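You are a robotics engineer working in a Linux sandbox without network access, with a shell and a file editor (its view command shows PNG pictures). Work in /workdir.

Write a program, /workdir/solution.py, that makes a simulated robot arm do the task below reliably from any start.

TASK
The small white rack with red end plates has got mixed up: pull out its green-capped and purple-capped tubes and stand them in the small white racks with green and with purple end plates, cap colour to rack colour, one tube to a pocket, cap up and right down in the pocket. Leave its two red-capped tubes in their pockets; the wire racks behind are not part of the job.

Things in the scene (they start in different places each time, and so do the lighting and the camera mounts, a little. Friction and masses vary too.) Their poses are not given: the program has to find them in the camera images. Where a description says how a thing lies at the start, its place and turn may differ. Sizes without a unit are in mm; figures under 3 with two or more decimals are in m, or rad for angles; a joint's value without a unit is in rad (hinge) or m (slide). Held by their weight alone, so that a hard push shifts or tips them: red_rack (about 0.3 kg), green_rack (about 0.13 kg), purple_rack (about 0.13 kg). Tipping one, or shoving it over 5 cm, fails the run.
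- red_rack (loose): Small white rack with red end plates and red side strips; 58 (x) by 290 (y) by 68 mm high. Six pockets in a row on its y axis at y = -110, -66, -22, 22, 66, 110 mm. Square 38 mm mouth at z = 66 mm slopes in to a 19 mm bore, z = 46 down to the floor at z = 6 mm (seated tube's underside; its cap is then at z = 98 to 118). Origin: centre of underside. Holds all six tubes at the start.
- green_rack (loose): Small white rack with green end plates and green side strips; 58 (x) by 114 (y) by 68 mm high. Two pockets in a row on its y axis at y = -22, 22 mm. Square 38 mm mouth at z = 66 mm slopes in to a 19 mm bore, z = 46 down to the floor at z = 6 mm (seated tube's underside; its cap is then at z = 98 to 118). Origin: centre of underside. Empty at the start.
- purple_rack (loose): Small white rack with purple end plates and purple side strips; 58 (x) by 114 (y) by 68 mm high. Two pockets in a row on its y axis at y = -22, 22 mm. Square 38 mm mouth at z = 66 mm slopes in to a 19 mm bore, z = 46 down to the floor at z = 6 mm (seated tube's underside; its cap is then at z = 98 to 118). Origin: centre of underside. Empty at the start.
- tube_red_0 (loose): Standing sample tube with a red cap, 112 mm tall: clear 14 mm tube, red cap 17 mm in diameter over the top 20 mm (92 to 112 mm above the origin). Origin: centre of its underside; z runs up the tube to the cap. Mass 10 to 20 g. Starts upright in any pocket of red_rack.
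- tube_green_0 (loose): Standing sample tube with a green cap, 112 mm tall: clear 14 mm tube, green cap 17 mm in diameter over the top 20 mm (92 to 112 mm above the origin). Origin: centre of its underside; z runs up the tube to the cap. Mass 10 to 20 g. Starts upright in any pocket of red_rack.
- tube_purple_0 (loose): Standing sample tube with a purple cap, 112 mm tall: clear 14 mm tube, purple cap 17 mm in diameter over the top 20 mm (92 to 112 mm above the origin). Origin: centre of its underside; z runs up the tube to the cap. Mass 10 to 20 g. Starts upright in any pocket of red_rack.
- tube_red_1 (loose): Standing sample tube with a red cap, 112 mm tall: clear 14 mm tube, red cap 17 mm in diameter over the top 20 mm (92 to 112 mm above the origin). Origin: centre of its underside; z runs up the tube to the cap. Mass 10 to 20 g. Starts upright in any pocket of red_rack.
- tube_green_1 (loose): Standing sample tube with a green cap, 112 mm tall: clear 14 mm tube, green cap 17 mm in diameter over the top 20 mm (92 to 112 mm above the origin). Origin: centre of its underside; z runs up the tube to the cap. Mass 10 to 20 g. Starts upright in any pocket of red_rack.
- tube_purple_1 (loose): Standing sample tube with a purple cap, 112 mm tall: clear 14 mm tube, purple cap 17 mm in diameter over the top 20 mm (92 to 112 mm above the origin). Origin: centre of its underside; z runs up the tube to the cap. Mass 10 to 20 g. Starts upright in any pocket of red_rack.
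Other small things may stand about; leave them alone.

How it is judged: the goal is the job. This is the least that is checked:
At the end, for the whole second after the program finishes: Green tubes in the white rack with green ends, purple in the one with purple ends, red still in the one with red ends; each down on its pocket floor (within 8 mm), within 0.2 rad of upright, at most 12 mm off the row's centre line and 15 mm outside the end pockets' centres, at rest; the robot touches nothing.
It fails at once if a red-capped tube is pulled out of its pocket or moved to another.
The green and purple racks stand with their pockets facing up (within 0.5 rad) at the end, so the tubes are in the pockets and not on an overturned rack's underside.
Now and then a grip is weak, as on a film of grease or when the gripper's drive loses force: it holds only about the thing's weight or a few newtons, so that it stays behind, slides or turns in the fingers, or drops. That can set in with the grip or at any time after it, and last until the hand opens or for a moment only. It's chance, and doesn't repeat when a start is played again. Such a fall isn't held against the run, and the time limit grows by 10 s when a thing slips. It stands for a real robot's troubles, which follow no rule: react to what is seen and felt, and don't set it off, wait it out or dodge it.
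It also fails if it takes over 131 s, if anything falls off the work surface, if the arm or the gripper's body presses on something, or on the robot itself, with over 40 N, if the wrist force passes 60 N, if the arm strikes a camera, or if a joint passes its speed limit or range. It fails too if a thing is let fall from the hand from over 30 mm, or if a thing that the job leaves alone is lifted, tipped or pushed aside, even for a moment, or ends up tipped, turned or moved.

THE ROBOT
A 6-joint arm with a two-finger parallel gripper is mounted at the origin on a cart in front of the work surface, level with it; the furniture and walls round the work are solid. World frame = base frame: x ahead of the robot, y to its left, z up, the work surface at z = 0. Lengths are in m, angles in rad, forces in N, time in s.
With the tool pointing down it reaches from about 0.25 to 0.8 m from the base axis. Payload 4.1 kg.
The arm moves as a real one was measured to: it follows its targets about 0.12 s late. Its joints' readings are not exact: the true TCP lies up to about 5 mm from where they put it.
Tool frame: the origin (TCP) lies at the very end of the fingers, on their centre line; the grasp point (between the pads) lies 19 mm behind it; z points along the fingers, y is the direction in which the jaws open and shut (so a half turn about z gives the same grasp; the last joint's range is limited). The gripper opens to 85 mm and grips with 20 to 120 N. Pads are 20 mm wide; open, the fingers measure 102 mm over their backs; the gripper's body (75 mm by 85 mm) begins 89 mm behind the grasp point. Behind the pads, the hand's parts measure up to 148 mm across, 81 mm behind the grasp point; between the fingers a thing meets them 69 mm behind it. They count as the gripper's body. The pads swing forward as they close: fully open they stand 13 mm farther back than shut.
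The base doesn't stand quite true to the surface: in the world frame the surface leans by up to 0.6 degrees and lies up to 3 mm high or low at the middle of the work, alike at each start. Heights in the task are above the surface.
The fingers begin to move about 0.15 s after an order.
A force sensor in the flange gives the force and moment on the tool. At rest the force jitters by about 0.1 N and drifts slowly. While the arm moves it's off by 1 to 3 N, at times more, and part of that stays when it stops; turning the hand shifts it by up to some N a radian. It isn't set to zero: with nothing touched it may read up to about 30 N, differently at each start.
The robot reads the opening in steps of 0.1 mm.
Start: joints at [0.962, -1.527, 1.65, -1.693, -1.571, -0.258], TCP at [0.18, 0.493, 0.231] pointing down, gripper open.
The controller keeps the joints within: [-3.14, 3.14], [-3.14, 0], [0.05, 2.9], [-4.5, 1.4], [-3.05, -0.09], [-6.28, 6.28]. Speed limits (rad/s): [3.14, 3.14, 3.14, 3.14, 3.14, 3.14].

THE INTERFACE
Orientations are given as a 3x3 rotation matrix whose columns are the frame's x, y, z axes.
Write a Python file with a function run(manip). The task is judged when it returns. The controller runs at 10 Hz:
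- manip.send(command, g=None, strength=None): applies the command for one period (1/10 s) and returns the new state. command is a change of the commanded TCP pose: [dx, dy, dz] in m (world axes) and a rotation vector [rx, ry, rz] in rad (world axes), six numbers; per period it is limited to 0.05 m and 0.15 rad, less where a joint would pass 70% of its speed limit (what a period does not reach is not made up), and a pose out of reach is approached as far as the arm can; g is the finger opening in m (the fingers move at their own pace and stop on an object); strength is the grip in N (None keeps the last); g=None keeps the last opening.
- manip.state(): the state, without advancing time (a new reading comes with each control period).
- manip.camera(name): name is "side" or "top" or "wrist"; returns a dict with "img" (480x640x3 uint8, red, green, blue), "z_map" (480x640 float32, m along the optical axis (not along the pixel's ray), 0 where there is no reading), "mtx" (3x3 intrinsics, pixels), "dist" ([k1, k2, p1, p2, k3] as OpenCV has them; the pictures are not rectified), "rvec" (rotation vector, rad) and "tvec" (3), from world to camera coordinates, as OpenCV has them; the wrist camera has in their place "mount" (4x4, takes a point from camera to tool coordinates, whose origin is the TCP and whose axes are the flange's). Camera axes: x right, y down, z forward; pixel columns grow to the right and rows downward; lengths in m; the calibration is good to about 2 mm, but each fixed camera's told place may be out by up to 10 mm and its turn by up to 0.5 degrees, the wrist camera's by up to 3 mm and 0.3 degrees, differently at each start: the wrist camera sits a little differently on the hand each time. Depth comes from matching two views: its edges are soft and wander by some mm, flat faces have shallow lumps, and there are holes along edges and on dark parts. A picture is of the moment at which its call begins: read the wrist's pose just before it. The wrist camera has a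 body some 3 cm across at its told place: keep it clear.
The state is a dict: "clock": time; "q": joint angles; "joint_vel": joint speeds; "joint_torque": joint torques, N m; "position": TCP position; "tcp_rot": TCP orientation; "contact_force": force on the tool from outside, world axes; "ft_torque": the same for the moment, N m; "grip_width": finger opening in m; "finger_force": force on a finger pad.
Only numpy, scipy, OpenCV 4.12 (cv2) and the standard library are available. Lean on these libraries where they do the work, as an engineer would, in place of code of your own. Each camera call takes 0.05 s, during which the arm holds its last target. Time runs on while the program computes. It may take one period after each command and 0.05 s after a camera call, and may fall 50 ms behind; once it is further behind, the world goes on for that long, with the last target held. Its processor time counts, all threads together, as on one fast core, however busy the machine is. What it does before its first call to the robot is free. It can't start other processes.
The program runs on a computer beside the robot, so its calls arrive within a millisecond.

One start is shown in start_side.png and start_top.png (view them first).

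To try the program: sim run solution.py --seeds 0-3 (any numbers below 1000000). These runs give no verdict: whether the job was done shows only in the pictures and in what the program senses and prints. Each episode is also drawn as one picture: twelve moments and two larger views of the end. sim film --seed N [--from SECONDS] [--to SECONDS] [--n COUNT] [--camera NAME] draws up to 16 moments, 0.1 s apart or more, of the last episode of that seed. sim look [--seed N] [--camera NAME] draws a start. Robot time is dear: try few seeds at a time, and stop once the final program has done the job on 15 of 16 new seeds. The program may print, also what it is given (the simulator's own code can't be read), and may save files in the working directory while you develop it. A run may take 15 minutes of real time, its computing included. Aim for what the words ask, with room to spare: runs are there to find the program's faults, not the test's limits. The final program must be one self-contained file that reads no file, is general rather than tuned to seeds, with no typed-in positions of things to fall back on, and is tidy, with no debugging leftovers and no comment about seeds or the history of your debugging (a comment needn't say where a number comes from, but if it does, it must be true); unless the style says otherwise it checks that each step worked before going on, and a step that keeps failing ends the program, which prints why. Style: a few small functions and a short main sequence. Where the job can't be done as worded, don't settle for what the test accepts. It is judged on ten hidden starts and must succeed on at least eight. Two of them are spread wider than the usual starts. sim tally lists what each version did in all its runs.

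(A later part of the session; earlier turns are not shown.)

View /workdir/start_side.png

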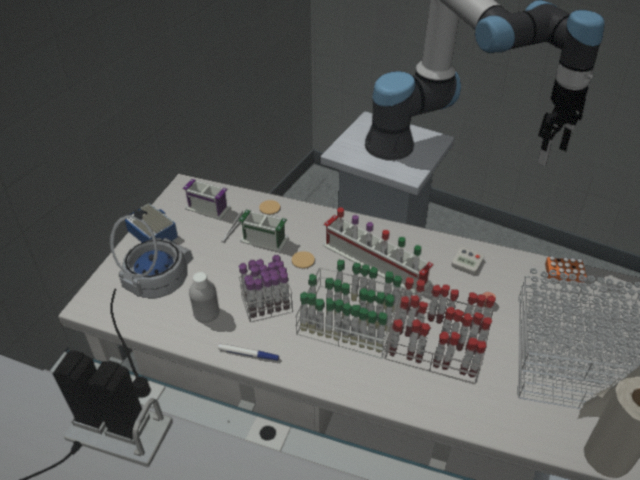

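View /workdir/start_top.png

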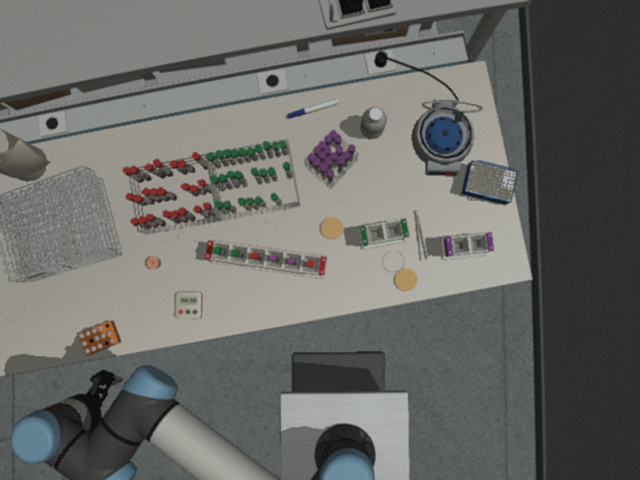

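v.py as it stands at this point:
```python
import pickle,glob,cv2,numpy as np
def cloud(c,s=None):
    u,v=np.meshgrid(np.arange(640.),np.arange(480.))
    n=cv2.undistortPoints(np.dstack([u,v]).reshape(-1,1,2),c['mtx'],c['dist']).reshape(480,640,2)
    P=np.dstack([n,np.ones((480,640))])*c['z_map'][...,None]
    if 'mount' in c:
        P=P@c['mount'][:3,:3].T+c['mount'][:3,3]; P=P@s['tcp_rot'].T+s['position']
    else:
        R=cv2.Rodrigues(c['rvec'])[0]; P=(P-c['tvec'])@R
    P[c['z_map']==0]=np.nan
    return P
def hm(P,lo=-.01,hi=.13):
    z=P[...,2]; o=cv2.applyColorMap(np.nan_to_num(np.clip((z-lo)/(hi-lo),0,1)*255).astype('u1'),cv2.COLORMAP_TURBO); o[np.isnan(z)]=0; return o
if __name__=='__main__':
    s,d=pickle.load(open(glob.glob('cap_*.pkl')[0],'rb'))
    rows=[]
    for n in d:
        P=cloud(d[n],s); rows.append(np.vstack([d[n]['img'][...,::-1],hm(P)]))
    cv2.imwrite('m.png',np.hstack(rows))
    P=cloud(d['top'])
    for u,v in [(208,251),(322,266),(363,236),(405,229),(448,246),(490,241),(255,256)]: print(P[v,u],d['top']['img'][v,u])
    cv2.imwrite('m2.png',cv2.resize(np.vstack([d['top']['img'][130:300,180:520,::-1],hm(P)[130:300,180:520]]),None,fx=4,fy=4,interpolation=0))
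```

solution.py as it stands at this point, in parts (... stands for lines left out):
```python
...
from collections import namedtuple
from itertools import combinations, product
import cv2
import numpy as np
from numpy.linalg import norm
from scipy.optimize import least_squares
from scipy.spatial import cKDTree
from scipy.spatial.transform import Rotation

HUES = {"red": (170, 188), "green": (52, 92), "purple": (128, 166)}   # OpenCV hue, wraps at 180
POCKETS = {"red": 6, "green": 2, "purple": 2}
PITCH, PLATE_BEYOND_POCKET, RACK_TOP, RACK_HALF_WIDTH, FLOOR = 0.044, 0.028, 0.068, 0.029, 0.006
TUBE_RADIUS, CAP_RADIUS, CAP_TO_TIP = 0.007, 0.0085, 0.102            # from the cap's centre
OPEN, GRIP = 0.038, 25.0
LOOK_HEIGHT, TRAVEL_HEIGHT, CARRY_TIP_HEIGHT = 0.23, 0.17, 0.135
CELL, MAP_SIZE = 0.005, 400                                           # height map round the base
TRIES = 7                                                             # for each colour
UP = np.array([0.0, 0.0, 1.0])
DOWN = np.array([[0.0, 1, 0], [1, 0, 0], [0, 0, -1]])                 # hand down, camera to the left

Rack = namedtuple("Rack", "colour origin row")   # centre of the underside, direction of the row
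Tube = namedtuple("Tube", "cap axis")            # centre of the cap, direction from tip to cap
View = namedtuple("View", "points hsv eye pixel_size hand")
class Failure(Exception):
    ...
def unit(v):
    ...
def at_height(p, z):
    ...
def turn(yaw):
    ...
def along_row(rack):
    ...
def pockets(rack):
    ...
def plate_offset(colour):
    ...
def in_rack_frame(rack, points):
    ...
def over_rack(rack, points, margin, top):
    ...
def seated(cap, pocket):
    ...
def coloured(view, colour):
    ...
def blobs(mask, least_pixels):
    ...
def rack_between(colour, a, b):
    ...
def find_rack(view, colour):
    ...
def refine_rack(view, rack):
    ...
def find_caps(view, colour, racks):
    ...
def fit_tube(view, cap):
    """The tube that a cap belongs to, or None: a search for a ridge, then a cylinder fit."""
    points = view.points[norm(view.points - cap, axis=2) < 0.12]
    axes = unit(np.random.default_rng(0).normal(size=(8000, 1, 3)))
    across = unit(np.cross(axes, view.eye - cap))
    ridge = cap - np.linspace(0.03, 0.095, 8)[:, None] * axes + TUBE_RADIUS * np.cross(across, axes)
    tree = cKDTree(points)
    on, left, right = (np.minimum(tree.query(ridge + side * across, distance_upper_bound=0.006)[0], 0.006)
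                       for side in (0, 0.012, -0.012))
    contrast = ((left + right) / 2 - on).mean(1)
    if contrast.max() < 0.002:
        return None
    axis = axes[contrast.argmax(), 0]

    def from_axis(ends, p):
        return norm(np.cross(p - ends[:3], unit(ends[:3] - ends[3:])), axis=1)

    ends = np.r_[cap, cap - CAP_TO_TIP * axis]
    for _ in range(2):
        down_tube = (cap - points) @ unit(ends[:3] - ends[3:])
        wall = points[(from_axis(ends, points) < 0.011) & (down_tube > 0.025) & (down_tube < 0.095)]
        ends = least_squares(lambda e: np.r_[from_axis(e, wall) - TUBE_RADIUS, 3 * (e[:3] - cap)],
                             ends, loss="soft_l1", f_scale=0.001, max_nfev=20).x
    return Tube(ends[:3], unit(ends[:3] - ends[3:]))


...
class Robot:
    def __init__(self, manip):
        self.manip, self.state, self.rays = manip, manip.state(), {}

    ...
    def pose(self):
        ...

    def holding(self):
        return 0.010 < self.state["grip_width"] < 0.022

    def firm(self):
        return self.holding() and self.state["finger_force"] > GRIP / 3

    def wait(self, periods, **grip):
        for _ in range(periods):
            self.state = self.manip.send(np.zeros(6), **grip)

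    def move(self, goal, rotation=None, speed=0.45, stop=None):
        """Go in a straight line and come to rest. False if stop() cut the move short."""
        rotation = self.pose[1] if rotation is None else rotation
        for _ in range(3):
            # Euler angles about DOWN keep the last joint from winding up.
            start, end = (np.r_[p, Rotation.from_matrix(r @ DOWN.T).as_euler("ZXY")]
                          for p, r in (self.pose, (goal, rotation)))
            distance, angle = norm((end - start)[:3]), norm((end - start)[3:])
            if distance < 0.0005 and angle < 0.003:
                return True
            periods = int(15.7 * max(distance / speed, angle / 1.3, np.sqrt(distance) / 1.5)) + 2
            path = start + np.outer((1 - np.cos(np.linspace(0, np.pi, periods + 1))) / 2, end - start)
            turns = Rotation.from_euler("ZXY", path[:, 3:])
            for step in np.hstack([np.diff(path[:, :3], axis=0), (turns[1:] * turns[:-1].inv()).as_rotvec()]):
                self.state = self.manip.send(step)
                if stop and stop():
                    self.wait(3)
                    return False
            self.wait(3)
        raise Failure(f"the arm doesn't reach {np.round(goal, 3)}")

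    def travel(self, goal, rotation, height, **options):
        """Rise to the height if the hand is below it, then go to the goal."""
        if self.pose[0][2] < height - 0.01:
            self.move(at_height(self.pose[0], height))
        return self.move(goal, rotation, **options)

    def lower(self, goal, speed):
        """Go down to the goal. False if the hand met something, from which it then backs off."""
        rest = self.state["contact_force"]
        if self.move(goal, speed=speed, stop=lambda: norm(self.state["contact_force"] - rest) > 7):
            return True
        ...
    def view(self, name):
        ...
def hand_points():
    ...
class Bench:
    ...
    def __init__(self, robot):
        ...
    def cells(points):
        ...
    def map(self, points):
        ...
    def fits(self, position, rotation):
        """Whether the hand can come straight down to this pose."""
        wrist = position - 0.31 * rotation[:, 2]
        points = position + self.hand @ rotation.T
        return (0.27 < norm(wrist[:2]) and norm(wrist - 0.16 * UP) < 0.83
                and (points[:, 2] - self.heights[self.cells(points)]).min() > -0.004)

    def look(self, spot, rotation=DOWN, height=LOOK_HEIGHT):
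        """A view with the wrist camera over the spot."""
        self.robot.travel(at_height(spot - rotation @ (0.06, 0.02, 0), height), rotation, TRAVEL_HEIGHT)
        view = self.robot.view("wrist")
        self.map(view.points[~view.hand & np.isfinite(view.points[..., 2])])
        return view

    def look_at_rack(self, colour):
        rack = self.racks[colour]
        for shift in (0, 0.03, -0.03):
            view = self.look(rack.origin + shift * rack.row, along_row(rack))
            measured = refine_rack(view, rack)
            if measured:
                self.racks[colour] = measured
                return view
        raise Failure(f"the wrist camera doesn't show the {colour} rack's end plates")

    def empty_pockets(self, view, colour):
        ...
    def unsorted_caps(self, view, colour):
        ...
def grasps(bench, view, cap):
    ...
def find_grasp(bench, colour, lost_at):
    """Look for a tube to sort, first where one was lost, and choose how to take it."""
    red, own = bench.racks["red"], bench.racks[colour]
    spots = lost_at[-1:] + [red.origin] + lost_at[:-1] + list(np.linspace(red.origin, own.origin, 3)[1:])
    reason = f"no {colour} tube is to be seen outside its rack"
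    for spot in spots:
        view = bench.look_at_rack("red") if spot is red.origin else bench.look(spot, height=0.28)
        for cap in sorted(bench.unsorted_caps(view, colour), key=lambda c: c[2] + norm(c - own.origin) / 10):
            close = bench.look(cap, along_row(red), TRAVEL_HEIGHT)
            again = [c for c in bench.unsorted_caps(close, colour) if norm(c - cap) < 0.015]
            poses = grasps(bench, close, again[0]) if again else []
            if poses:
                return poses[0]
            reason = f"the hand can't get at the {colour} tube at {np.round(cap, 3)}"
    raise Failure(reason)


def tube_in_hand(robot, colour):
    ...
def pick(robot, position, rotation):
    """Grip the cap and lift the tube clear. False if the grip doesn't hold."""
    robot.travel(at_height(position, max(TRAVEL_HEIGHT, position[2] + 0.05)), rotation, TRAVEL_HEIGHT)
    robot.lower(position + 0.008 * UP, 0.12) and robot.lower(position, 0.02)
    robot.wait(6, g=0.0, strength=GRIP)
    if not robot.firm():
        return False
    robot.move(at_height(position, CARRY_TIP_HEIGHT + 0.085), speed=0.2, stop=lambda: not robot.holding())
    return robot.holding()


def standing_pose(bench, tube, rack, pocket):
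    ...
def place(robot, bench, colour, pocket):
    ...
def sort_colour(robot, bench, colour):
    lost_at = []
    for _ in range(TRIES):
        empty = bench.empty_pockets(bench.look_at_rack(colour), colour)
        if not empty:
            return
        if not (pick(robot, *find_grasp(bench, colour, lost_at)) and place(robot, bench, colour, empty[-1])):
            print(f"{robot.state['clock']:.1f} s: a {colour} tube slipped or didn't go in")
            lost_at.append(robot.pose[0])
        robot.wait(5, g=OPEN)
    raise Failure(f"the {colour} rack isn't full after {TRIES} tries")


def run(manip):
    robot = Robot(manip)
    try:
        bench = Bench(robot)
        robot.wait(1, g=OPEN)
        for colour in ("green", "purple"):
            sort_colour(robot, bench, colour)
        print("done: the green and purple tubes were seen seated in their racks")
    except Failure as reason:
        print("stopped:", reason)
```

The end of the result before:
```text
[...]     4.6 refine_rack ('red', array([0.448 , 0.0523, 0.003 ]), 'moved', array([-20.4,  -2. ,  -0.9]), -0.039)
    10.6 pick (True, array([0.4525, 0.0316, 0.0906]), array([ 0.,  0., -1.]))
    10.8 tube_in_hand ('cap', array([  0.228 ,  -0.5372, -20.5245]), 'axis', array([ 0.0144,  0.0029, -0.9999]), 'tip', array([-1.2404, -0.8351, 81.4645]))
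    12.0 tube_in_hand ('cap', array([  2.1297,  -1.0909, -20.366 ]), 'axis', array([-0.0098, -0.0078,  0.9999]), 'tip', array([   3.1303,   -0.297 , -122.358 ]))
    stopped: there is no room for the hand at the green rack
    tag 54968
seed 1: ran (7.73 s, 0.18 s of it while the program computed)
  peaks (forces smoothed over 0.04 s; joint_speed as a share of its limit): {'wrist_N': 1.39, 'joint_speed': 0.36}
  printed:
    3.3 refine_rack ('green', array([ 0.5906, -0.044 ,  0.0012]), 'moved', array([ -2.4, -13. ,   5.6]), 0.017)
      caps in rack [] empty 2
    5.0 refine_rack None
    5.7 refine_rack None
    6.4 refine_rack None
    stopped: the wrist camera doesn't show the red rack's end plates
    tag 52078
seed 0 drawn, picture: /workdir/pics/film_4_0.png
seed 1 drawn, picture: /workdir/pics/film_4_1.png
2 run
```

```bash
cd /workdir; cat > sh.py <<'E'
import sys
from v import *
LOG,SH=pickle.load(open(f'd/{sys.argv[1]}.pkl','rb'))
if len(sys.argv)==2: print([(i,round(s['clock'],1)) for i,(n,s,c) in enumerate(SH)])
else: cv2.imwrite('m.png',np.hstack([np.vstack([SH[int(i)][2]['img'][...,::-1],hm(cloud(SH[int(i)][2],SH[int(i)][1]),hi=.25)]) for i in sys.argv[2:]]))
E
python3 sh.py 52078 0 2 3; cp m.png m1.png; python3 sh.py 54968;  python3 sh.py 54968 3 4 5
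```

View /workdir/m1.png

View /workdir/m.png

```text
[(0, 0.0), (1, 3.4), (2, 4.5), (3, 5.3), (4, 10.6), (5, 11.9)]
```

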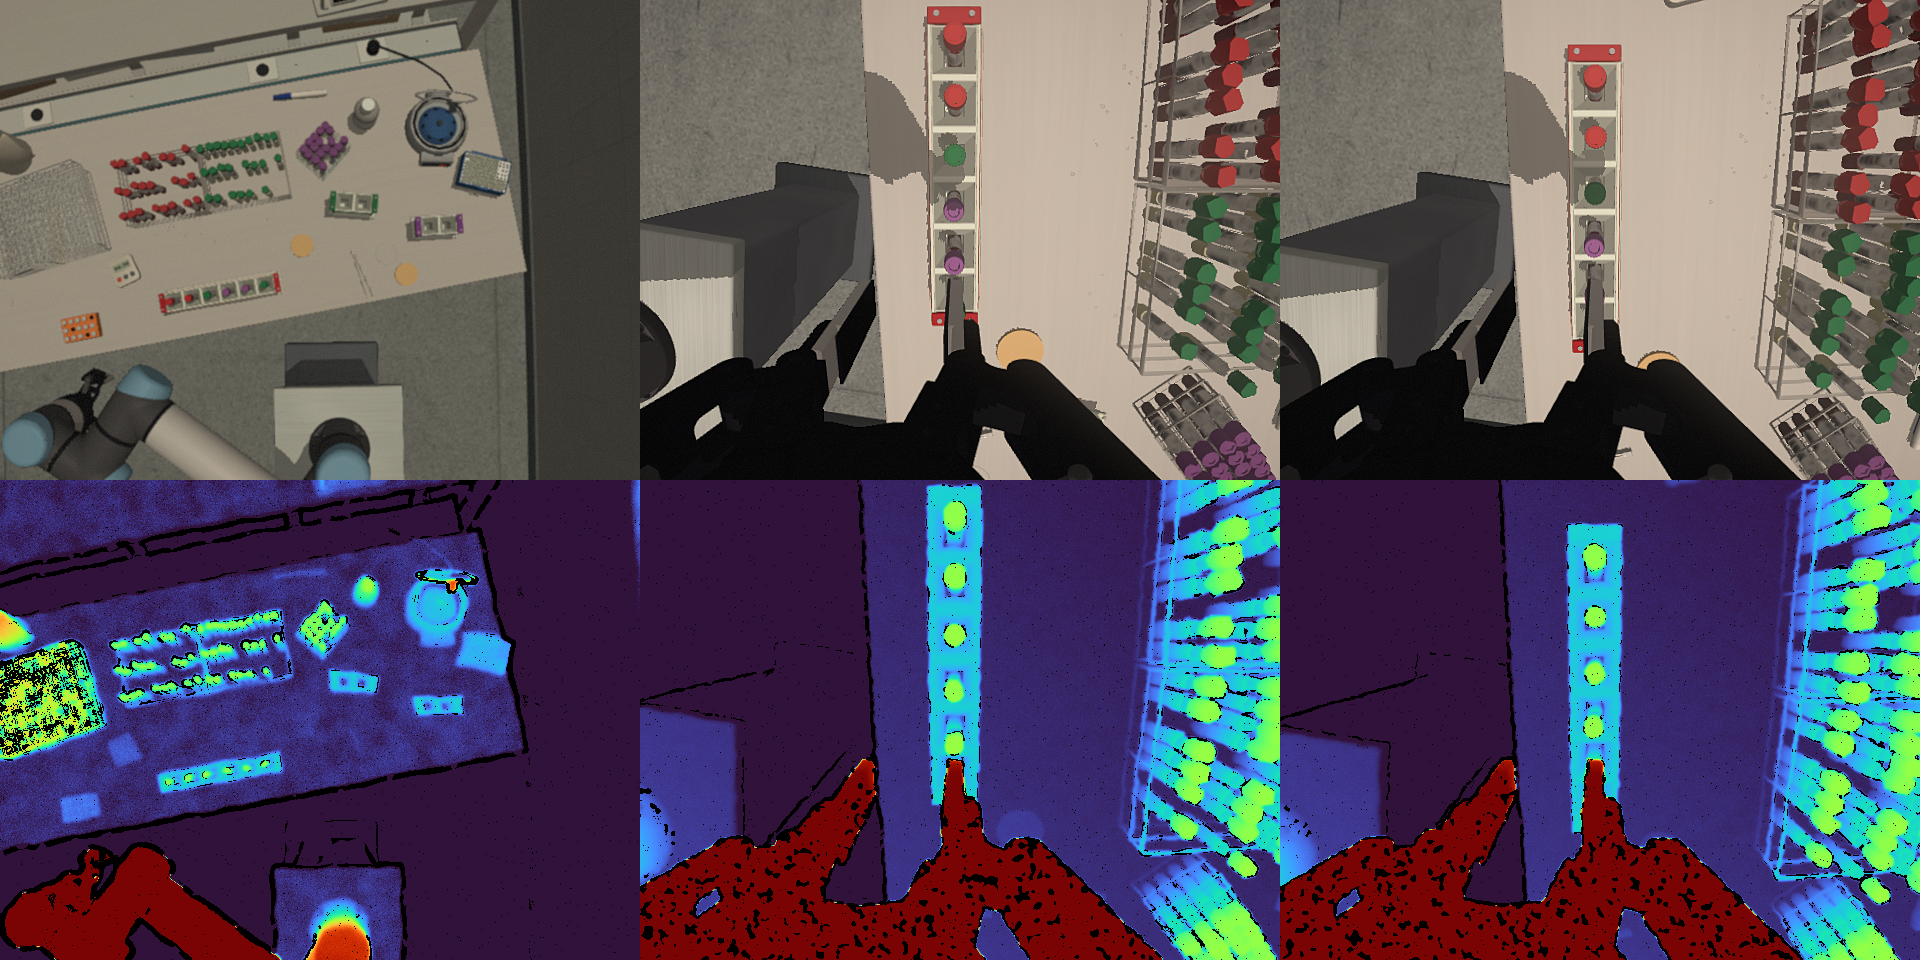

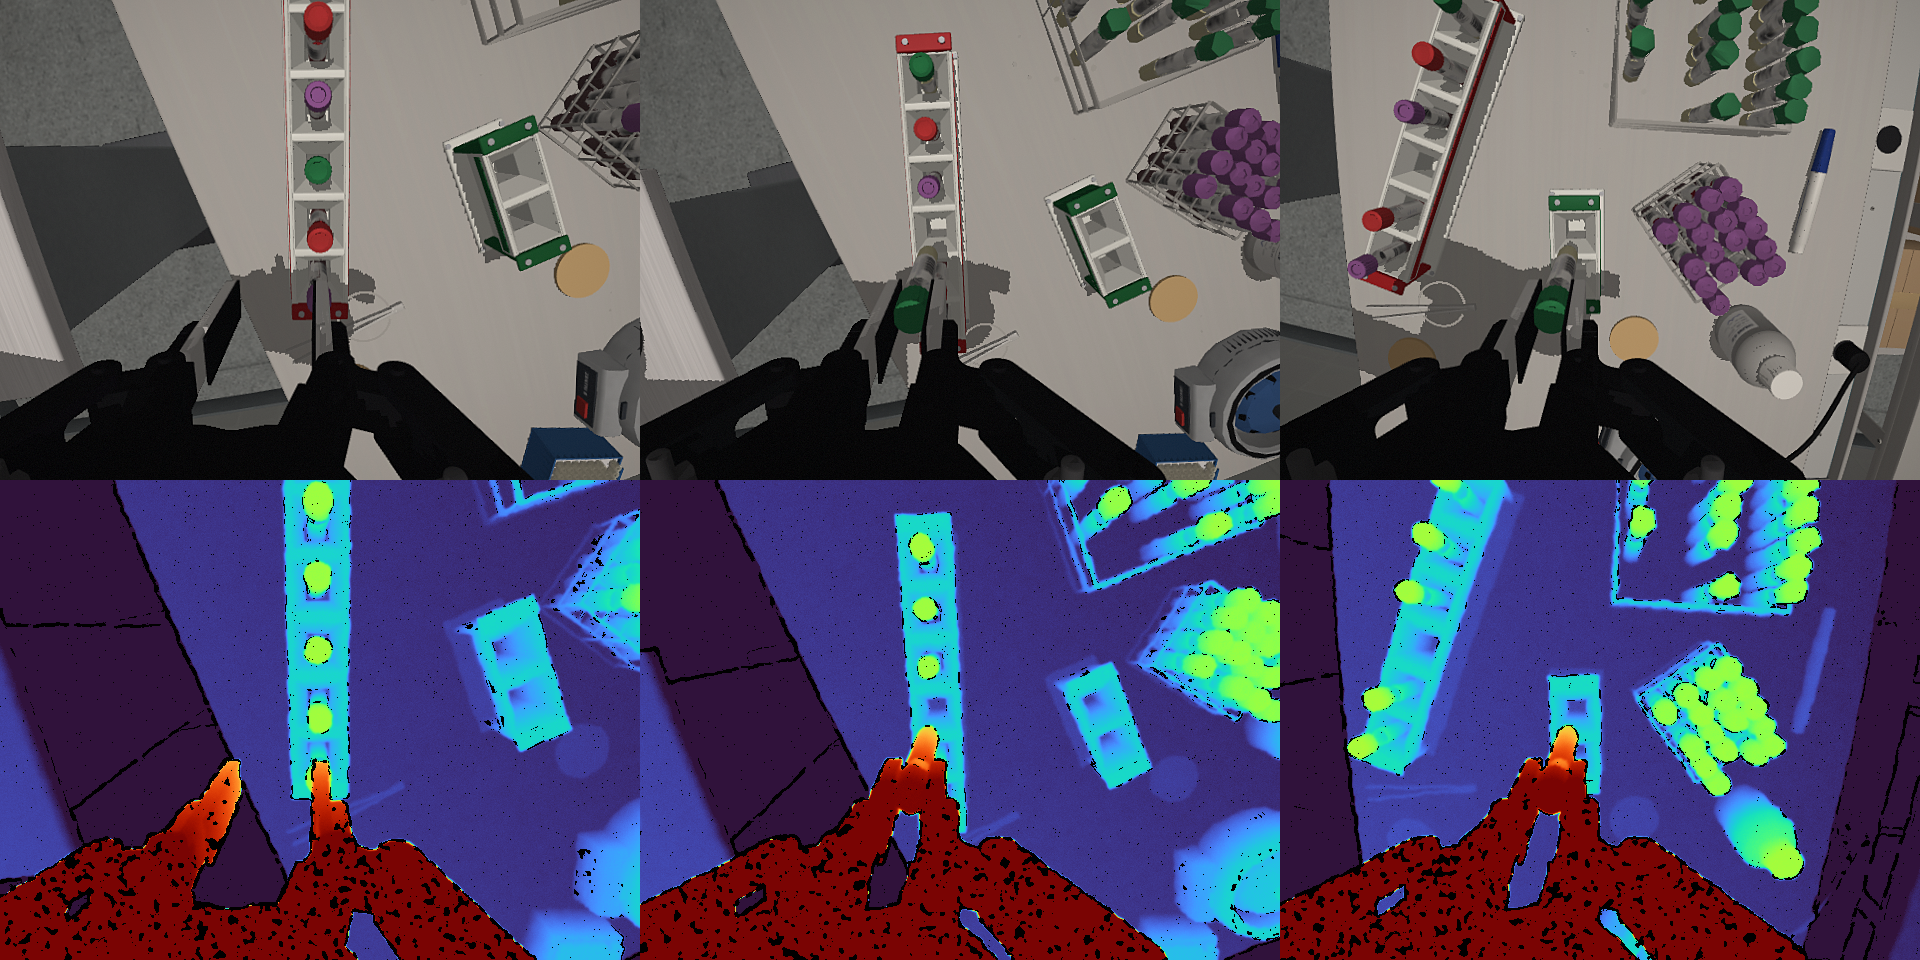

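```bash
cd /workdir; python3 - <<'E'
s=open('solution.py').read()
def R(a,b):
    global s
    assert s.count(a)==1,a
    s=s.replace(a,b)
R("OPEN, GRIP = 0.038, 25.0","WIDE, OPEN, GRIP = 0.085, 0.038, 25.0")
R("""size=(8000, 1, 3)))
""","""size=(12000, 1, 3)))
    axes = axes[axes[:, 0, 2] > -0.3]
""")
R("self.manip, self.state, self.rays = manip, manip.state(), {}","self.manip, self.state, self.rays, self.opening = manip, manip.state(), {}, WIDE")
R("""    def wait(self, periods, **grip):
        for _ in range(periods):
            self.state = self.manip.send(np.zeros(6), **grip)
""","""    def step(self, change):
        self.state = self.manip.send(change, g=self.opening, strength=GRIP)

    def wait(self, periods):
        for _ in range(periods):
            self.step(np.zeros(6))

    def fingers(self, opening):
        self.opening = opening
        self.wait(5)
""")
R("self.state = self.manip.send(step)","self.step(step)")
R('''    def travel(self, goal, rotation, height, **options):
        """Rise to the height if the hand is below it, then go to the goal."""
        if self.pose[0][2] < height - 0.01:
            self.move(at_height(self.pose[0], height))
        return self.move(goal, rotation, **options)
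''','''    def travel(self, goal, rotation, opening):
        """Take the empty hand to the goal, rising clear of the tubes first."""
        if self.pose[0][2] < TRAVEL_HEIGHT - 0.01:
            self.move(at_height(self.pose[0], TRAVEL_HEIGHT))
        self.opening = opening
        self.move(goal, rotation)
''')
R('''    def look(self, spot, rotation=DOWN, height=LOOK_HEIGHT):
        """A view with the wrist camera over the spot."""
        self.robot.travel(at_height(spot - rotation @ (0.06, 0.02, 0), height), rotation, TRAVEL_HEIGHT)
''','''    def look(self, spot, rotation, height, ahead=0.06):
        """A wrist view with the spot this far ahead of the fingers, on the camera's side."""
        self.robot.travel(at_height(spot - ahead * rotation[:, 0], height), rotation, WIDE)
''')
R('''        for shift in (0, 0.03, -0.03):
            view = self.look(rack.origin + shift * rack.row, along_row(rack))
''','''        for ahead in (0.01, -0.02, 0.03) if colour == "red" else (0.06, 0.09, 0.02):
            view = self.look(rack.origin, along_row(rack), LOOK_HEIGHT, ahead)
''')
R("bench.look(spot, height=0.28)","bench.look(spot, DOWN, 0.28)")
R("position[2] + 0.05)), rotation, TRAVEL_HEIGHT)","position[2] + 0.05)), rotation, OPEN)")
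R("robot.wait(6, g=0.0, strength=GRIP)","robot.fingers(0.0)")
R("robot.wait(5, g=OPEN)","robot.fingers(OPEN)")
R("        robot.wait(1, g=OPEN)\n","")
open('solution.py','w').write(s)
E
cat solution.py tail.py > dbg.py; sim run dbg.py --seeds 0-2
```

```text
seed 0: ran (60.24 s, 0.99 s of it while the program computed)
  peaks (forces smoothed over 0.04 s; joint_speed as a share of its limit): {'wrist_N': 2.0, 'joint_speed': 0.39}
  printed:
    3.3 refine_rack ('green', array([ 0.6078, -0.02  ,  0.0036]), 'moved', array([-10.7,  -1.8,   0.3]), 0.023)
      caps in rack [] empty 2
    4.5 refine_rack ('red', array([0.4584, 0.0517, 0.0028]), 'moved', array([-10. ,  -2.6,  -1. ]), 0.026)
    10.6 pick (True, array([0.4522, 0.0318, 0.0908]), array([ 0.,  0., -1.]))
    10.7 tube_in_hand ('cap', array([ -0.6966,   0.3789, -20.3637]), 'axis', array([ 0.0054,  0.0129, -0.9999]), 'tip', array([-1.2434, -0.9322, 81.6264]))
    11.9 tube_in_hand ('cap', array([  0.2788,   0.3355, -20.173 ]), 'axis', array([ 0.0196,  0.0107, -0.9998]), 'tip', array([-1.7167, -0.7598, 81.8016]))
    12.8 tube_in_hand ('cap', array([ -0.2356,  -0.4608, -20.1482]), 'axis', array([ 0.0136,  0.0004, -0.9999]), 'tip', array([-1.6259, -0.5014, 81.8423]))
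    15.0 place True
    17.0 refine_rack ('green', array([ 0.608 , -0.02  ,  0.0035]), 'moved', array([ 0.2,  0. , -0.1]), -0.006)
      caps in rack [array([  4.2,  24.8, 108.6])] empty 1
    18.3 refine_rack ('red', array([0.4574, 0.0524, 0.0028]), 'moved', array([-1. ,  0.6, -0. ]), -0.007)
    24.3 pick (True, array([0.4761, 0.1604, 0.0912]), array([ 0.,  0., -1.]))
    24.4 tube_in_hand ('cap', array([ -0.0161,   1.2141, -20.4823]), 'axis', array([ 0.0143,  0.027 , -0.9995]), 'tip', array([-1.4697, -1.5383, 81.4702]))
    26.0 tube_in_hand ('cap', array([ -0.0255,  -0.3578, -20.4684]), 'axis', array([ 0.0166, -0.    , -0.9999]), 'tip', array([-1.7197, -0.3562, 81.5175]))
    26.9 tube_in_hand ('cap', array([  0.2422,  -0.4576, -20.2355]), 'axis', array([ 0.0203, -0.0028, -0.9998]), 'tip', array([-1.8331, -0.1688, 81.743 ]))
    29.1 place True
    31.1 refine_rack ('green', array([ 0.6081, -0.0199,  0.0035]), 'moved', array([ 0.1,  0.1, -0.1]), -0.004)
      caps in rack [array([  0.9,  23.9, 108.8]), array([  0.3, -21.7, 110.4])] empty 0
    32.8 refine_rack ('purple', array([ 0.5293, -0.3558,  0.006 ]), 'moved', array([-7.5,  1.3, -0.3]), -0.045)
      caps in rack [] empty 2
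    34.9 refine_rack ('red', array([0.4574, 0.0521, 0.0029]), 'moved', array([-0. , -0.3,  0.1]), -0.002)
    41.1 pick (True, array([ 0.4371, -0.0541,  0.0907]), array([ 0.,  0., -1.]))
    41.2 tube_in_hand ('cap', array([ -0.1781,  -0.0678, -20.3374]), 'axis', array([ 0.017 ,  0.0049, -0.9998]), 'tip', array([-1.9074, -0.5702, 81.6467]))
    43.1 tube_in_hand ('cap', array([ -0.4999,  -0.003 , -20.2578]), 'axis', array([ 0.0096,  0.0097, -0.9999]), 'tip', array([-1.4768, -0.9956, 81.7327]))
    44.0 tube_in_hand ('cap', array([ -0.1272,   0.0465, -20.1844]), 'axis', array([ 0.0141,  0.0123, -0.9998]), 'tip', array([-1.568 , -1.2043, 81.7978]))
    46.2 place True
    48.2 refine_rack ('purple', array([ 0.53  , -0.356 ,  0.0058]), 'moved', array([ 0.6, -0.2, -0.2]), -0.008)
      caps in rack [array([ -0.6,  22.5, 108. ])] empty 1
    50.3 refine_rack ('red', array([0.4551, 0.0523, 0.0027]), 'moved', array([-2.3,  0.2, -0.2]), -0.009)
    56.2 pick (True, array([0.4605, 0.0753, 0.0882]), array([ 0.,  0., -1.]))
    56.3 tube_in_hand ('cap', array([  0.0144,  -0.4421, -20.3842]), 'axis', array([ 0.0143, -0.001 , -0.9999]), 'tip', array([-1.4443, -0.3412, 81.6053]))
    58.9 tube_in_hand ('cap', array([  0.9139,  -1.6567, -20.3308]), 'axis', array([-0.0253,  0.01  ,  0.9996]), 'tip', array([   3.4943,   -2.6717, -122.2931]))
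    stopped: there is no room for the hand at the purple rack
    tag 54968
seed 1: ran (49.34 s, 0.44 s of it while the program computed)
  peaks (forces smoothed over 0.04 s; joint_speed as a share of its limit): {'wrist_N': 12.14, 'joint_speed': 0.36}
  printed:
    3.2 refine_rack ('green', array([ 0.5908, -0.044 ,  0.0015]), 'moved', array([ -2.1, -12.9,   5.9]), 0.023)
      caps in rack [] empty 2
    5.1 refine_rack ('red', array([ 0.3831,  0.2751, -0.0008]), 'moved', array([  1. , -14.3,  -0.5]), 0.011)
    10.9 pick (False, array([0.4001, 0.1673, 0.09  ]), array([ 0.,  0., -1.]))
    10.9 s: a green tube slipped or didn't go in
    13.6 refine_rack ('green', array([ 0.591 , -0.044 ,  0.0014]), 'moved', array([ 0.2, -0. , -0.1]), 0.002)
      caps in rack [] empty 2
    20.5 pick (False, array([0.3975, 0.1666, 0.09  ]), array([ 0.,  0., -1.]))
    20.5 s: a green tube slipped or didn't go in
    23.3 refine_rack ('green', array([ 0.5905, -0.0438,  0.0013]), 'moved', array([-0.5,  0.1, -0.1]), 0.0)
      caps in rack [] empty 2
    30.9 pick (True, array([0.3945, 0.1661, 0.0901]), array([ 0.,  0., -1.]))
    31.0 tube_in_hand ('cap', array([ -0.8379,  -2.2797, -20.5981]), 'axis', array([ 0.0031, -0.0158, -0.9999]), 'tip', array([-1.1544, -0.6723, 81.3887]))
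    32.8 tube_in_hand ('cap', array([ -0.0799,  -2.8437, -20.5184]), 'axis', array([ 0.0142, -0.0237, -0.9996]), 'tip', array([-1.5272, -0.4263, 81.4427]))
    33.6 tube_in_hand ('cap', array([ -0.7343,  -2.473 , -20.6218]), 'axis', array([ 0.0053, -0.0192, -0.9998]), 'tip', array([-1.2736, -0.51  , 81.3578]))
    37.2 place False
    37.2 s: a green tube slipped or didn't go in
    39.3 refine_rack ('green', array([ 0.5908, -0.0439,  0.0015]), 'moved', array([ 0.3, -0. ,  0.1]), 0.0)
      caps in rack [array([  1.8,  23.7, 110.5])] empty 1
    42.0 refine_rack ('red', array([ 0.3799,  0.2742, -0.001 ]), 'moved', array([-3.2, -0.9, -0.3]), -0.035)
    47.9 pick (True, array([0.3778, 0.2965, 0.0873]), array([ 0.,  0., -1.]))
    48.0 tube_in_hand ('cap', array([  0.12  ,  -3.5375, -20.7883]), 'axis', array([-0.0123,  0.0176,  0.9998]), 'tip', array([   1.3765,   -5.3338, -122.7648]))
    stopped: there is no room for the hand at the green rack
    WEAK at 10.1 [0.4001 0.1673 0.0904] [(4.3, 17.0), (0.6, 17.3), (0.5, 17.3), (0.3, 17.3), (0.0, 13.7), (0.0, 0.1), (0.0, 0.0), (0.0, 0.0), (0.0, 0.0), (0.0, 0.0)]
    WEAK at 19.7 [0.3975 0.1666 0.0904] [(3.8, 17.0), (0.7, 17.3), (0.9, 17.3), (1.0, 17.2), (0.0, 11.4), (0.0, 0.0), (0.0, 0.0), (0.0, 0.0), (0.0, 0.0), (0.0, 0.0)]
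    tag 52078
seed 2: ran (46.98 s, 0.72 s of it while the program computed)
  peaks (forces smoothed over 0.04 s; joint_speed as a share of its limit): {'wrist_N': 2.12, 'joint_speed': 0.31}
  printed:
    3.3 refine_rack ('green', array([ 0.6255, -0.0922,  0.0023]), 'moved', array([-12.2,  -3.7,  -2.3]), 0.012)
      caps in rack [] empty 2
    4.9 refine_rack ('red', array([0.4401, 0.1347, 0.001 ]), 'moved', array([-10. ,  -7. ,  -4.4]), 0.008)
    10.9 pick (True, array([0.4467, 0.2003, 0.0894]), array([ 0.,  0., -1.]))
    11.0 tube_in_hand ('cap', array([  0.5602,  -0.6437, -20.457 ]), 'axis', array([ 0.0254, -0.0021, -0.9997]), 'tip', array([-2.0288, -0.4333, 81.5099]))
    13.1 tube_in_hand ('cap', array([  0.9242,  -1.3687, -20.4976]), 'axis', array([ 0.0271, -0.016 , -0.9995]), 'tip', array([-1.8415,  0.2609, 81.4519]))
    13.9 tube_in_hand ('cap', array([  1.128 ,  -1.7035, -20.5955]), 'axis', array([ 0.033 , -0.0227, -0.9992]), 'tip', array([-2.242 ,  0.6134, 81.3225]))
    16.1 place True
    18.1 refine_rack ('green', array([ 0.6255, -0.0924,  0.0024]), 'moved', array([-0. , -0.2,  0. ]), 0.008)
      caps in rack [array([  0.1,  21.8, 110.2])] empty 1
    19.7 refine_rack ('red', array([0.4398, 0.1356, 0.0007]), 'moved', array([-0.3,  0.9, -0.3]), 0.005)
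    25.8 pick (True, array([0.4548, 0.2442, 0.0876]), array([ 0.,  0., -1.]))
    25.9 tube_in_hand ('cap', array([  1.0278,  -1.6929, -20.5331]), 'axis', array([ 0.0325, -0.0193, -0.9993]), 'tip', array([-2.2834,  0.2803, 81.394 ]))
    28.2 tube_in_hand ('cap', array([  0.7585,  -0.9542, -20.3424]), 'axis', array([ 0.0262, -0.0096, -0.9996]), 'tip', array([-1.9175,  0.0215, 81.6178]))
    29.0 tube_in_hand ('cap', array([  0.2924,  -1.1325, -20.2239]), 'axis', array([ 0.0229, -0.0168, -0.9996]), 'tip', array([-2.0435,  0.5834, 81.7349]))
    31.2 place True
    33.2 refine_rack ('green', array([ 0.6253, -0.0926,  0.0023]), 'moved', array([-0.2, -0.2, -0.1]), 0.002)
      caps in rack [array([ -0.9,  24.1, 110.3]), array([  0.4, -21.8, 109.3])] empty 0
    34.6 refine_rack ('purple', array([ 0.5066, -0.3413,  0.0045]), 'moved', array([-8.7, -1.9, -0.8]), -0.02)
      caps in rack [] empty 2
    37.0 refine_rack ('red', array([0.4386, 0.1354, 0.0007]), 'moved', array([-1.2, -0.2,  0. ]), -0.012)
    43.1 pick (True, array([0.4288, 0.071 , 0.0869]), array([ 0.,  0., -1.]))
    43.2 tube_in_hand ('cap', array([  0.3676,  -1.3386, -20.0923]), 'axis', array([ 0.0247, -0.0105, -0.9996]), 'tip', array([-2.1467, -0.2625, 81.871 ]))
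    45.7 tube_in_hand ('cap', array([ -0.2325,  -1.1607, -20.0769]), 'axis', array([-0.0154,  0.0119,  0.9998]), 'tip', array([   1.3338,   -2.374 , -122.0577]))
    stopped: there is no room for the hand at the purple rack
    tag 58870
seed 0 drawn, picture: /workdir/pics/film_7_0.png
seed 1 drawn, picture: /workdir/pics/film_7_1.png
seed 2 drawn, picture: /workdir/pics/film_7_2.png
3 run
```

```bash
cd /workdir; cat > a.py <<'E'
import sys
from v import *
np.set_printoptions(precision=1,suppress=True,linewidth=200)
LOG,SH=pickle.load(open(f'd/{sys.argv[1]}.pkl','rb'))
for a,b in zip(sys.argv[2::2],sys.argv[3::2]):
  f0=None
  for g,s in LOG:
    if float(a)<=s['clock']<=float(b):
        f0=s['contact_force'] if f0 is None else f0
        print('%.1f'%s['clock'],g,s['position']*1e3,s['contact_force']-f0,'%.1f %.1f'%(s['grip_width']*1e3,s['finger_force']))
  print()
E
python3 a.py 52078 8.8 11 28.6 30 33.6 37.5; python3 sh.py 52078; sim film --seed 1 --from 8.8 --to 11.5 --n 12 --camera wrist
```

```text
8.9 0.038 [400.1 167.3  94.1] [0. 0. 0.] 38.0 0.0
9.0 0.038 [400.1 167.3  92.6] [-0.3  0.3 -0.6] 38.0 0.0
9.1 0.038 [400.1 167.3  91.3] [ 0.4  0.1 -0.7] 38.0 0.0
9.2 0.038 [400.1 167.3  90.5] [ 0.3 -0.2 -0.3] 38.0 0.0
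9.3 0.038 [400.1 167.3  90.1] [ 0.3  0.  -0.2] 38.0 0.0
9.4 0.038 [400.1 167.3  90. ] [ 0.2 -0.  -0.4] 38.0 0.0
9.5 0.038 [400.1 167.3  90. ] [ 0.4 -0.  -0.6] 38.0 0.0
9.6 0.0 [400.1 167.3  90. ] [ 0.5  0.  -0.2] 38.0 0.0
9.7 0.0 [400.1 167.3  90. ] [ 0.1 -0.  -0.3] 32.1 0.0
9.8 0.0 [400.1 167.3  90. ] [0.5 0.1 0. ] 17.1 3.2
9.9 0.0 [400.3 167.3  90.1] [-0.   0.1  1.2] 15.3 27.6
10.0 0.0 [400.2 167.3  90.1] [-0.  -0.1  0.2] 15.3 27.0
10.1 0.0 [400.1 167.3  90.4] [ 0.5  0.2 -0.8] 17.0 4.3
10.2 0.0 [400.  167.3  92.8] [ 0.5 -0.3 -0.9] 17.3 0.6
10.3 0.0 [400.  167.3  98.9] [ 0.9 -0.2 -1.1] 17.3 0.5
10.4 0.0 [400.1 167.3 108.8] [ 1.  -0.1 -1.4] 17.3 0.3
10.5 0.0 [400.2 167.3 121.8] [ 0.9  0.3 -1. ] 13.7 0.0
10.6 0.0 [400.2 167.3 137.1] [ 0.2 -0.6 -2.3] 0.1 0.0
10.7 0.0 [400.6 167.3 150.7] [ 0.1 -0.2  0.6] 0.0 0.0
10.8 0.0 [400.3 167.3 154.3] [ 0.2 -0.  -1.2] 0.0 0.0
10.9 0.0 [400.1 167.3 154.8] [ 0.8  0.1 -1. ] 0.0 0.0
11.0 0.038 [400.1 167.3 154.9] [ 0.9  0.2 -1. ] 0.0 0.0

28.7 0.038 [394.5 166.1  90.2] [0. 0. 0.] 38.0 0.0
28.8 0.038 [394.5 166.1  90.1] [-0.1  0.   0. ] 38.0 0.0
28.9 0.038 [394.5 166.1  90.1] [-0.   0.   0.2] 38.0 0.0
29.0 0.0 [394.5 166.1  90.1] [0.1 0.1 0.2] 38.0 0.0
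29.1 0.0 [394.5 166.1  90.1] [-0.1  0.1 -0.1] 32.1 0.0
29.2 0.0 [394.6 166.1  90.1] [0.5 0.3 0.2] 17.1 5.7
29.3 0.0 [394.7 166.1  90.2] [0.5 0.  1. ] 15.4 27.3
29.4 0.0 [394.7 166.1  90.2] [0.5 0.  0.9] 15.4 27.3
29.5 0.0 [394.6 166.1  90.5] [ 0.6  0.1 -0.4] 15.4 27.2
29.6 0.0 [394.5 166.1  93. ] [ 1.2  0.6 -0.8] 15.4 27.2
29.7 0.0 [394.4 166.1  99.1] [ 0.6  0.4 -1.2] 15.4 27.1
29.8 0.0 [394.5 166.1 108.9] [-0.8  0.3 -1. ] 15.4 27.1
29.9 0.0 [394.5 166.1 121.9] [ 0.6  0.4 -0. ] 15.4 27.1
30.0 0.0 [394.6 166.1 137.1] [ 0.9  0.7 -1. ] 15.4 27.1

33.7 0.0 [594.8 -21.8 167.7] [0. 0. 0.] 15.4 27.1
33.8 0.0 [594.8 -21.8 167.1] [-0.1  0.2 -0.1] 15.4 27.1
33.9 0.0 [594.8 -21.8 165.6] [-0.7 -0.1  0.2] 15.4 27.1
34.0 0.0 [594.8 -21.7 163.2] [ 0.1 -0.4 -0.2] 15.4 27.1
34.1 0.0 [594.8 -21.7 159.8] [-0.3  0.3 -0. ] 15.4 27.1
34.2 0.0 [594.8 -21.7 155.6] [-0.5 -0.2  0.1] 15.4 27.1
34.3 0.0 [594.8 -21.7 150.6] [-0.5 -0.7  0.3] 15.4 27.1
34.4 0.0 [594.8 -21.6 145.1] [-0.6  0.4 -0.5] 15.4 27.1
34.5 0.0 [594.7 -21.6 139.1] [0.6 0.  0.3] 15.4 27.1
34.6 0.0 [594.7 -21.6 132.9] [-0.1  0.2  0.8] 15.4 27.1
34.7 0.0 [594.7 -21.5 126.6] [-0.2 -0.3 -0.5] 15.4 27.1
34.8 0.0 [594.7 -21.5 120.3] [ 0.2 -0.2 -0.1] 15.4 27.1
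34.9 0.0 [594.6 -21.4 114.3] [ 0.  -0.2  0.1] 15.4 27.1
35.0 0.0 [594.6 -21.4 108.7] [-0.6 -0.7  0.3] 15.4 27.1
35.1 0.0 [594.6 -21.4 103.7] [0.  0.  0.4] 15.4 27.1
35.2 0.0 [594.6 -21.3  99.3] [-0.3 -0.1  0.2] 15.4 27.1
35.3 0.0 [594.5 -21.3  95.8] [ 0.4 -0.1 -0.3] 15.4 27.1
35.4 0.0 [594.5 -21.3  93.1] [-0.2  0.4 -0.1] 15.4 27.1
35.5 0.0 [594.6 -21.3  91.6] [-0.3 -0.1  5.7] 15.4 27.5
35.6 0.0 [594.9 -21.3  91.5] [-1.3  0.4  8.8] 15.4 27.5
35.7 0.0 [595.  -21.4  91.5] [-1.6  0.5  9.3] 15.4 27.5
35.8 0.0 [595.  -21.4  91.4] [-1.6  0.2  9. ] 15.4 27.5
35.9 0.0 [595.  -21.4  91.4] [-1.6  0.4 10.3] 15.4 27.6
36.0 0.0 [595.  -21.4  91.4] [-1.5  0.4 12.2] 15.4 27.7
36.1 0.0 [595.  -21.4  91.4] [-1.7  0.5 12.4] 15.4 27.7
36.2 0.0 [595.  -21.4  91.4] [-1.6  0.4 12.2] 15.4 27.7
36.3 0.0 [594.8 -21.3  91.5] [-0.9  0.1  6.7] 15.4 27.3
36.4 0.0 [594.4 -21.2  91.9] [-0.1 -0.4 -0.5] 15.4 27.0
36.5 0.0 [594.3 -21.2  92.9] [-0.1 -0.3 -0.7] 15.4 27.0
36.6 0.0 [594.4 -21.2  93.2] [-0.2 -0.2 -0.7] 15.4 27.0
36.7 0.0 [594.3 -21.2  93.3] [-0.2 -0.3 -0.9] 15.4 27.0
36.8 0.0 [594.4 -21.2  93.4] [-0.1 -0.2 -1. ] 15.4 27.0
36.9 0.0 [594.6 -21.3  93.8] [-0.5 -0.6 -0.6] 15.4 27.0
37.0 0.0 [594.9 -21.3  94.2] [-0.1 -0.5 -0.2] 15.4 27.0
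37.1 0.0 [594.9 -21.4  94.4] [-0.3 -0.3 -0.4] 15.4 27.0
37.2 0.0 [595.  -21.4  94.4] [-0.1 -0.4 -0.5] 15.4 27.0
37.3 0.038 [595.  -21.4  94.4] [-0.3 -0.2 -0.3] 15.4 27.0
37.4 0.038 [595.  -21.4  94.4] [-0.1 -0.2 -0.2] 21.3 0.0

[(0, 0.0), (1, 3.1), (2, 5.1), (3, 6.2), (4, 13.6), (5, 15.0), (6, 15.9), (7, 23.2), (8, 24.8), (9, 25.6), (10, 30.9), (11, 32.7), (12, 33.5), (13, 39.2), (14, 40.0), (15, 41.9), (16, 42.7), (17, 47.9)]
picture: /workdir/pics/part_0_1.png
```

View /workdir/pics/part_0_1.png

```bash
cd /workdir; cat > off.py <<'E'
import pickle,sys,numpy as np,cv2
import solution as S
np.set_printoptions(precision=1,suppress=True,linewidth=200)
class M:
    def __init__(s,st,c): s.st,s.c=st,c
    def state(s): return s.st
    def camera(s,n): return s.c
def load(tag):
    LOG,SH=pickle.load(open(f'd/{tag}.pkl','rb')); rays={}
    for n,st,c in SH:
        r=S.Robot(M(st,c)); r.rays=rays; yield n,st,r,r.view(n)
E
cat > b.py <<'E'
from off import *
for i,(n,st,r,v) in enumerate(load('52078')):
    if n=='top': continue
    print(i,round(st['clock'],1),st['position']*1e3,{k:[c*1e3 for c in S.find_caps(v,k,{}) if c[0]<.45 and c[2]>.09] for k in ['green','purple']})
    T=(v.points-st['position'])@st['tcp_rot']
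    if st['grip_width']>.08:
        f=T[(T[...,2]>-.035)&(T[...,2]<-.02)&(abs(T[...,0])<.006)&(abs(T[...,1])<.05)]
        print('   pads',np.median(f[f[:,1]<0,1])*1e3,np.median(f[f[:,1]>0,1])*1e3)
ims=[]
for tag,ii in [('52078',[10,12]),('54968',[4,6]),('58870',[4,6])]:
    L=pickle.load(open(f'd/{tag}.pkl','rb'))[1]
    for i in ii: ims.append(cv2.resize(L[i][2]['img'][230:350,240:320,::-1],None,fx=4,fy=4,interpolation=cv2.INTER_CUBIC))
cv2.imwrite('m.png',np.hstack(ims))
E
python3 b.py
```

View /workdir/m.png

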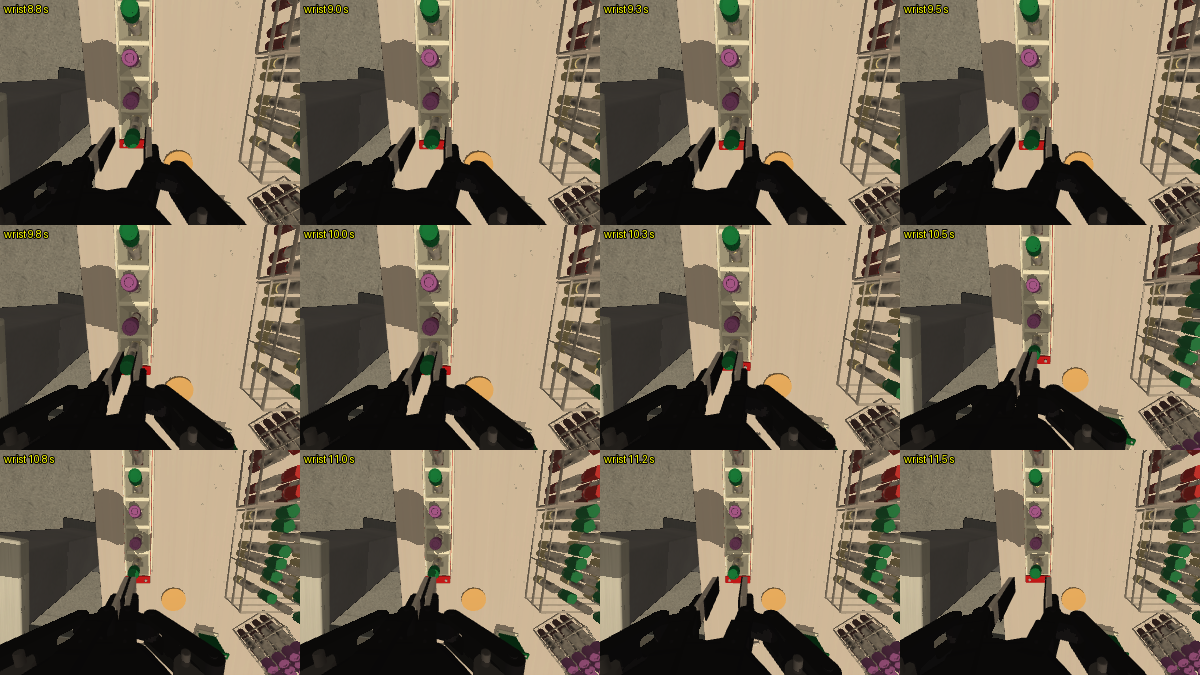

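```text
1 3.1 [586.3 -90.7 230. ] {'green': [], 'purple': []}
   pads -45.84612886547922 39.37697307231905
2 5.1 [383.8 279.5 230. ] {'green': [array([379. , 295.9, 108. ]), array([401. , 164.6, 109.4])], 'purple': [array([385.4, 251.8, 105.5]), array([393.1, 207.4, 106.5])]}
   pads -45.89850281902694 39.446530167398016
3 6.2 [410.7 105.4 170. ] {'green': [array([400.1, 167.3, 111. ])], 'purple': [array([384.8, 255.2, 105.8]), array([392.4, 210.8, 108.1])]}
   pads -45.78077134036289 39.204461408335156
4 13.6 [ 585.5 -103.7  230. ] {'green': [], 'purple': []}
   pads -45.90190514672509 39.37373357549061
5 15.0 [400.2 107.2 280.1] {'green': [array([376.8, 299.6, 107.9]), array([396.8, 167. , 110.3])], 'purple': [array([383.7, 255.6, 105.4]), array([391.2, 211. , 107.6])]}
   pads -45.91409569532316 39.301070603548425
6 15.9 [407.2 108.  170.1] {'green': [array([397.5, 166.6, 111. ])], 'purple': [array([384.7, 255.7, 105.6]), array([392.1, 210.8, 108.2])]}
   pads -45.75764748245637 39.28220246446598
7 23.2 [ 585.8 -103.8  230. ] {'green': [], 'purple': []}
   pads -46.030298601741286 39.270728858400496
8 24.8 [397.5 106.5 280.1] {'green': [array([375.9, 299.1, 108. ]), array([394. , 166.1, 110.6])], 'purple': [array([381.5, 255.2, 105.3]), array([388.4, 210. , 107.6])]}
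   pads -45.86029633755671 39.412781787674774
9 25.6 [404.4 107.1 170.1] {'green': [array([394.5, 166.1, 111.1])], 'purple': [array([382.8, 254.9, 105.7]), array([389.5, 210. , 108.1])]}
   pads -46.00510418388426 39.372848347753255
10 30.9 [394.4 166.1 219.9] {'green': [array([376.7, 298.4, 107.9]), array([389.9, 165.2, 240.5])], 'purple': [array([382.6, 253.3, 105.9]), array([389. , 209. , 107.8])]}
11 32.7 [594.4 -21.2 219.7] {'green': [], 'purple': []}
12 33.5 [594.8 -21.8 167.8] {'green': [], 'purple': []}
13 39.2 [ 585.4 -103.6  230. ] {'green': [], 'purple': []}
   pads -45.939752023626475 39.30594798553716
14 40.0 [594.9 -81.4 280. ] {'green': [], 'purple': []}
   pads -45.87136623812032 39.348866285550486
15 41.9 [384.8 265.2 230.1] {'green': [array([377.5, 295.9, 108. ])], 'purple': [array([383.3, 251.9, 105.5]), array([389.7, 207.3, 107.2])]}
   pads -46.14068665684018 39.147258196711235
16 42.7 [388.  236.9 170.1] {'green': [array([377.8, 296.5, 108.3])], 'purple': [array([383.3, 252.7, 105.9]), array([390. , 208.2, 107.3])]}
   pads -45.941179811514615 39.348916495568666
17 47.9 [377.7 296.5 219.9] {'green': [array([373.1, 296.2, 240.7])], 'purple': []}
```

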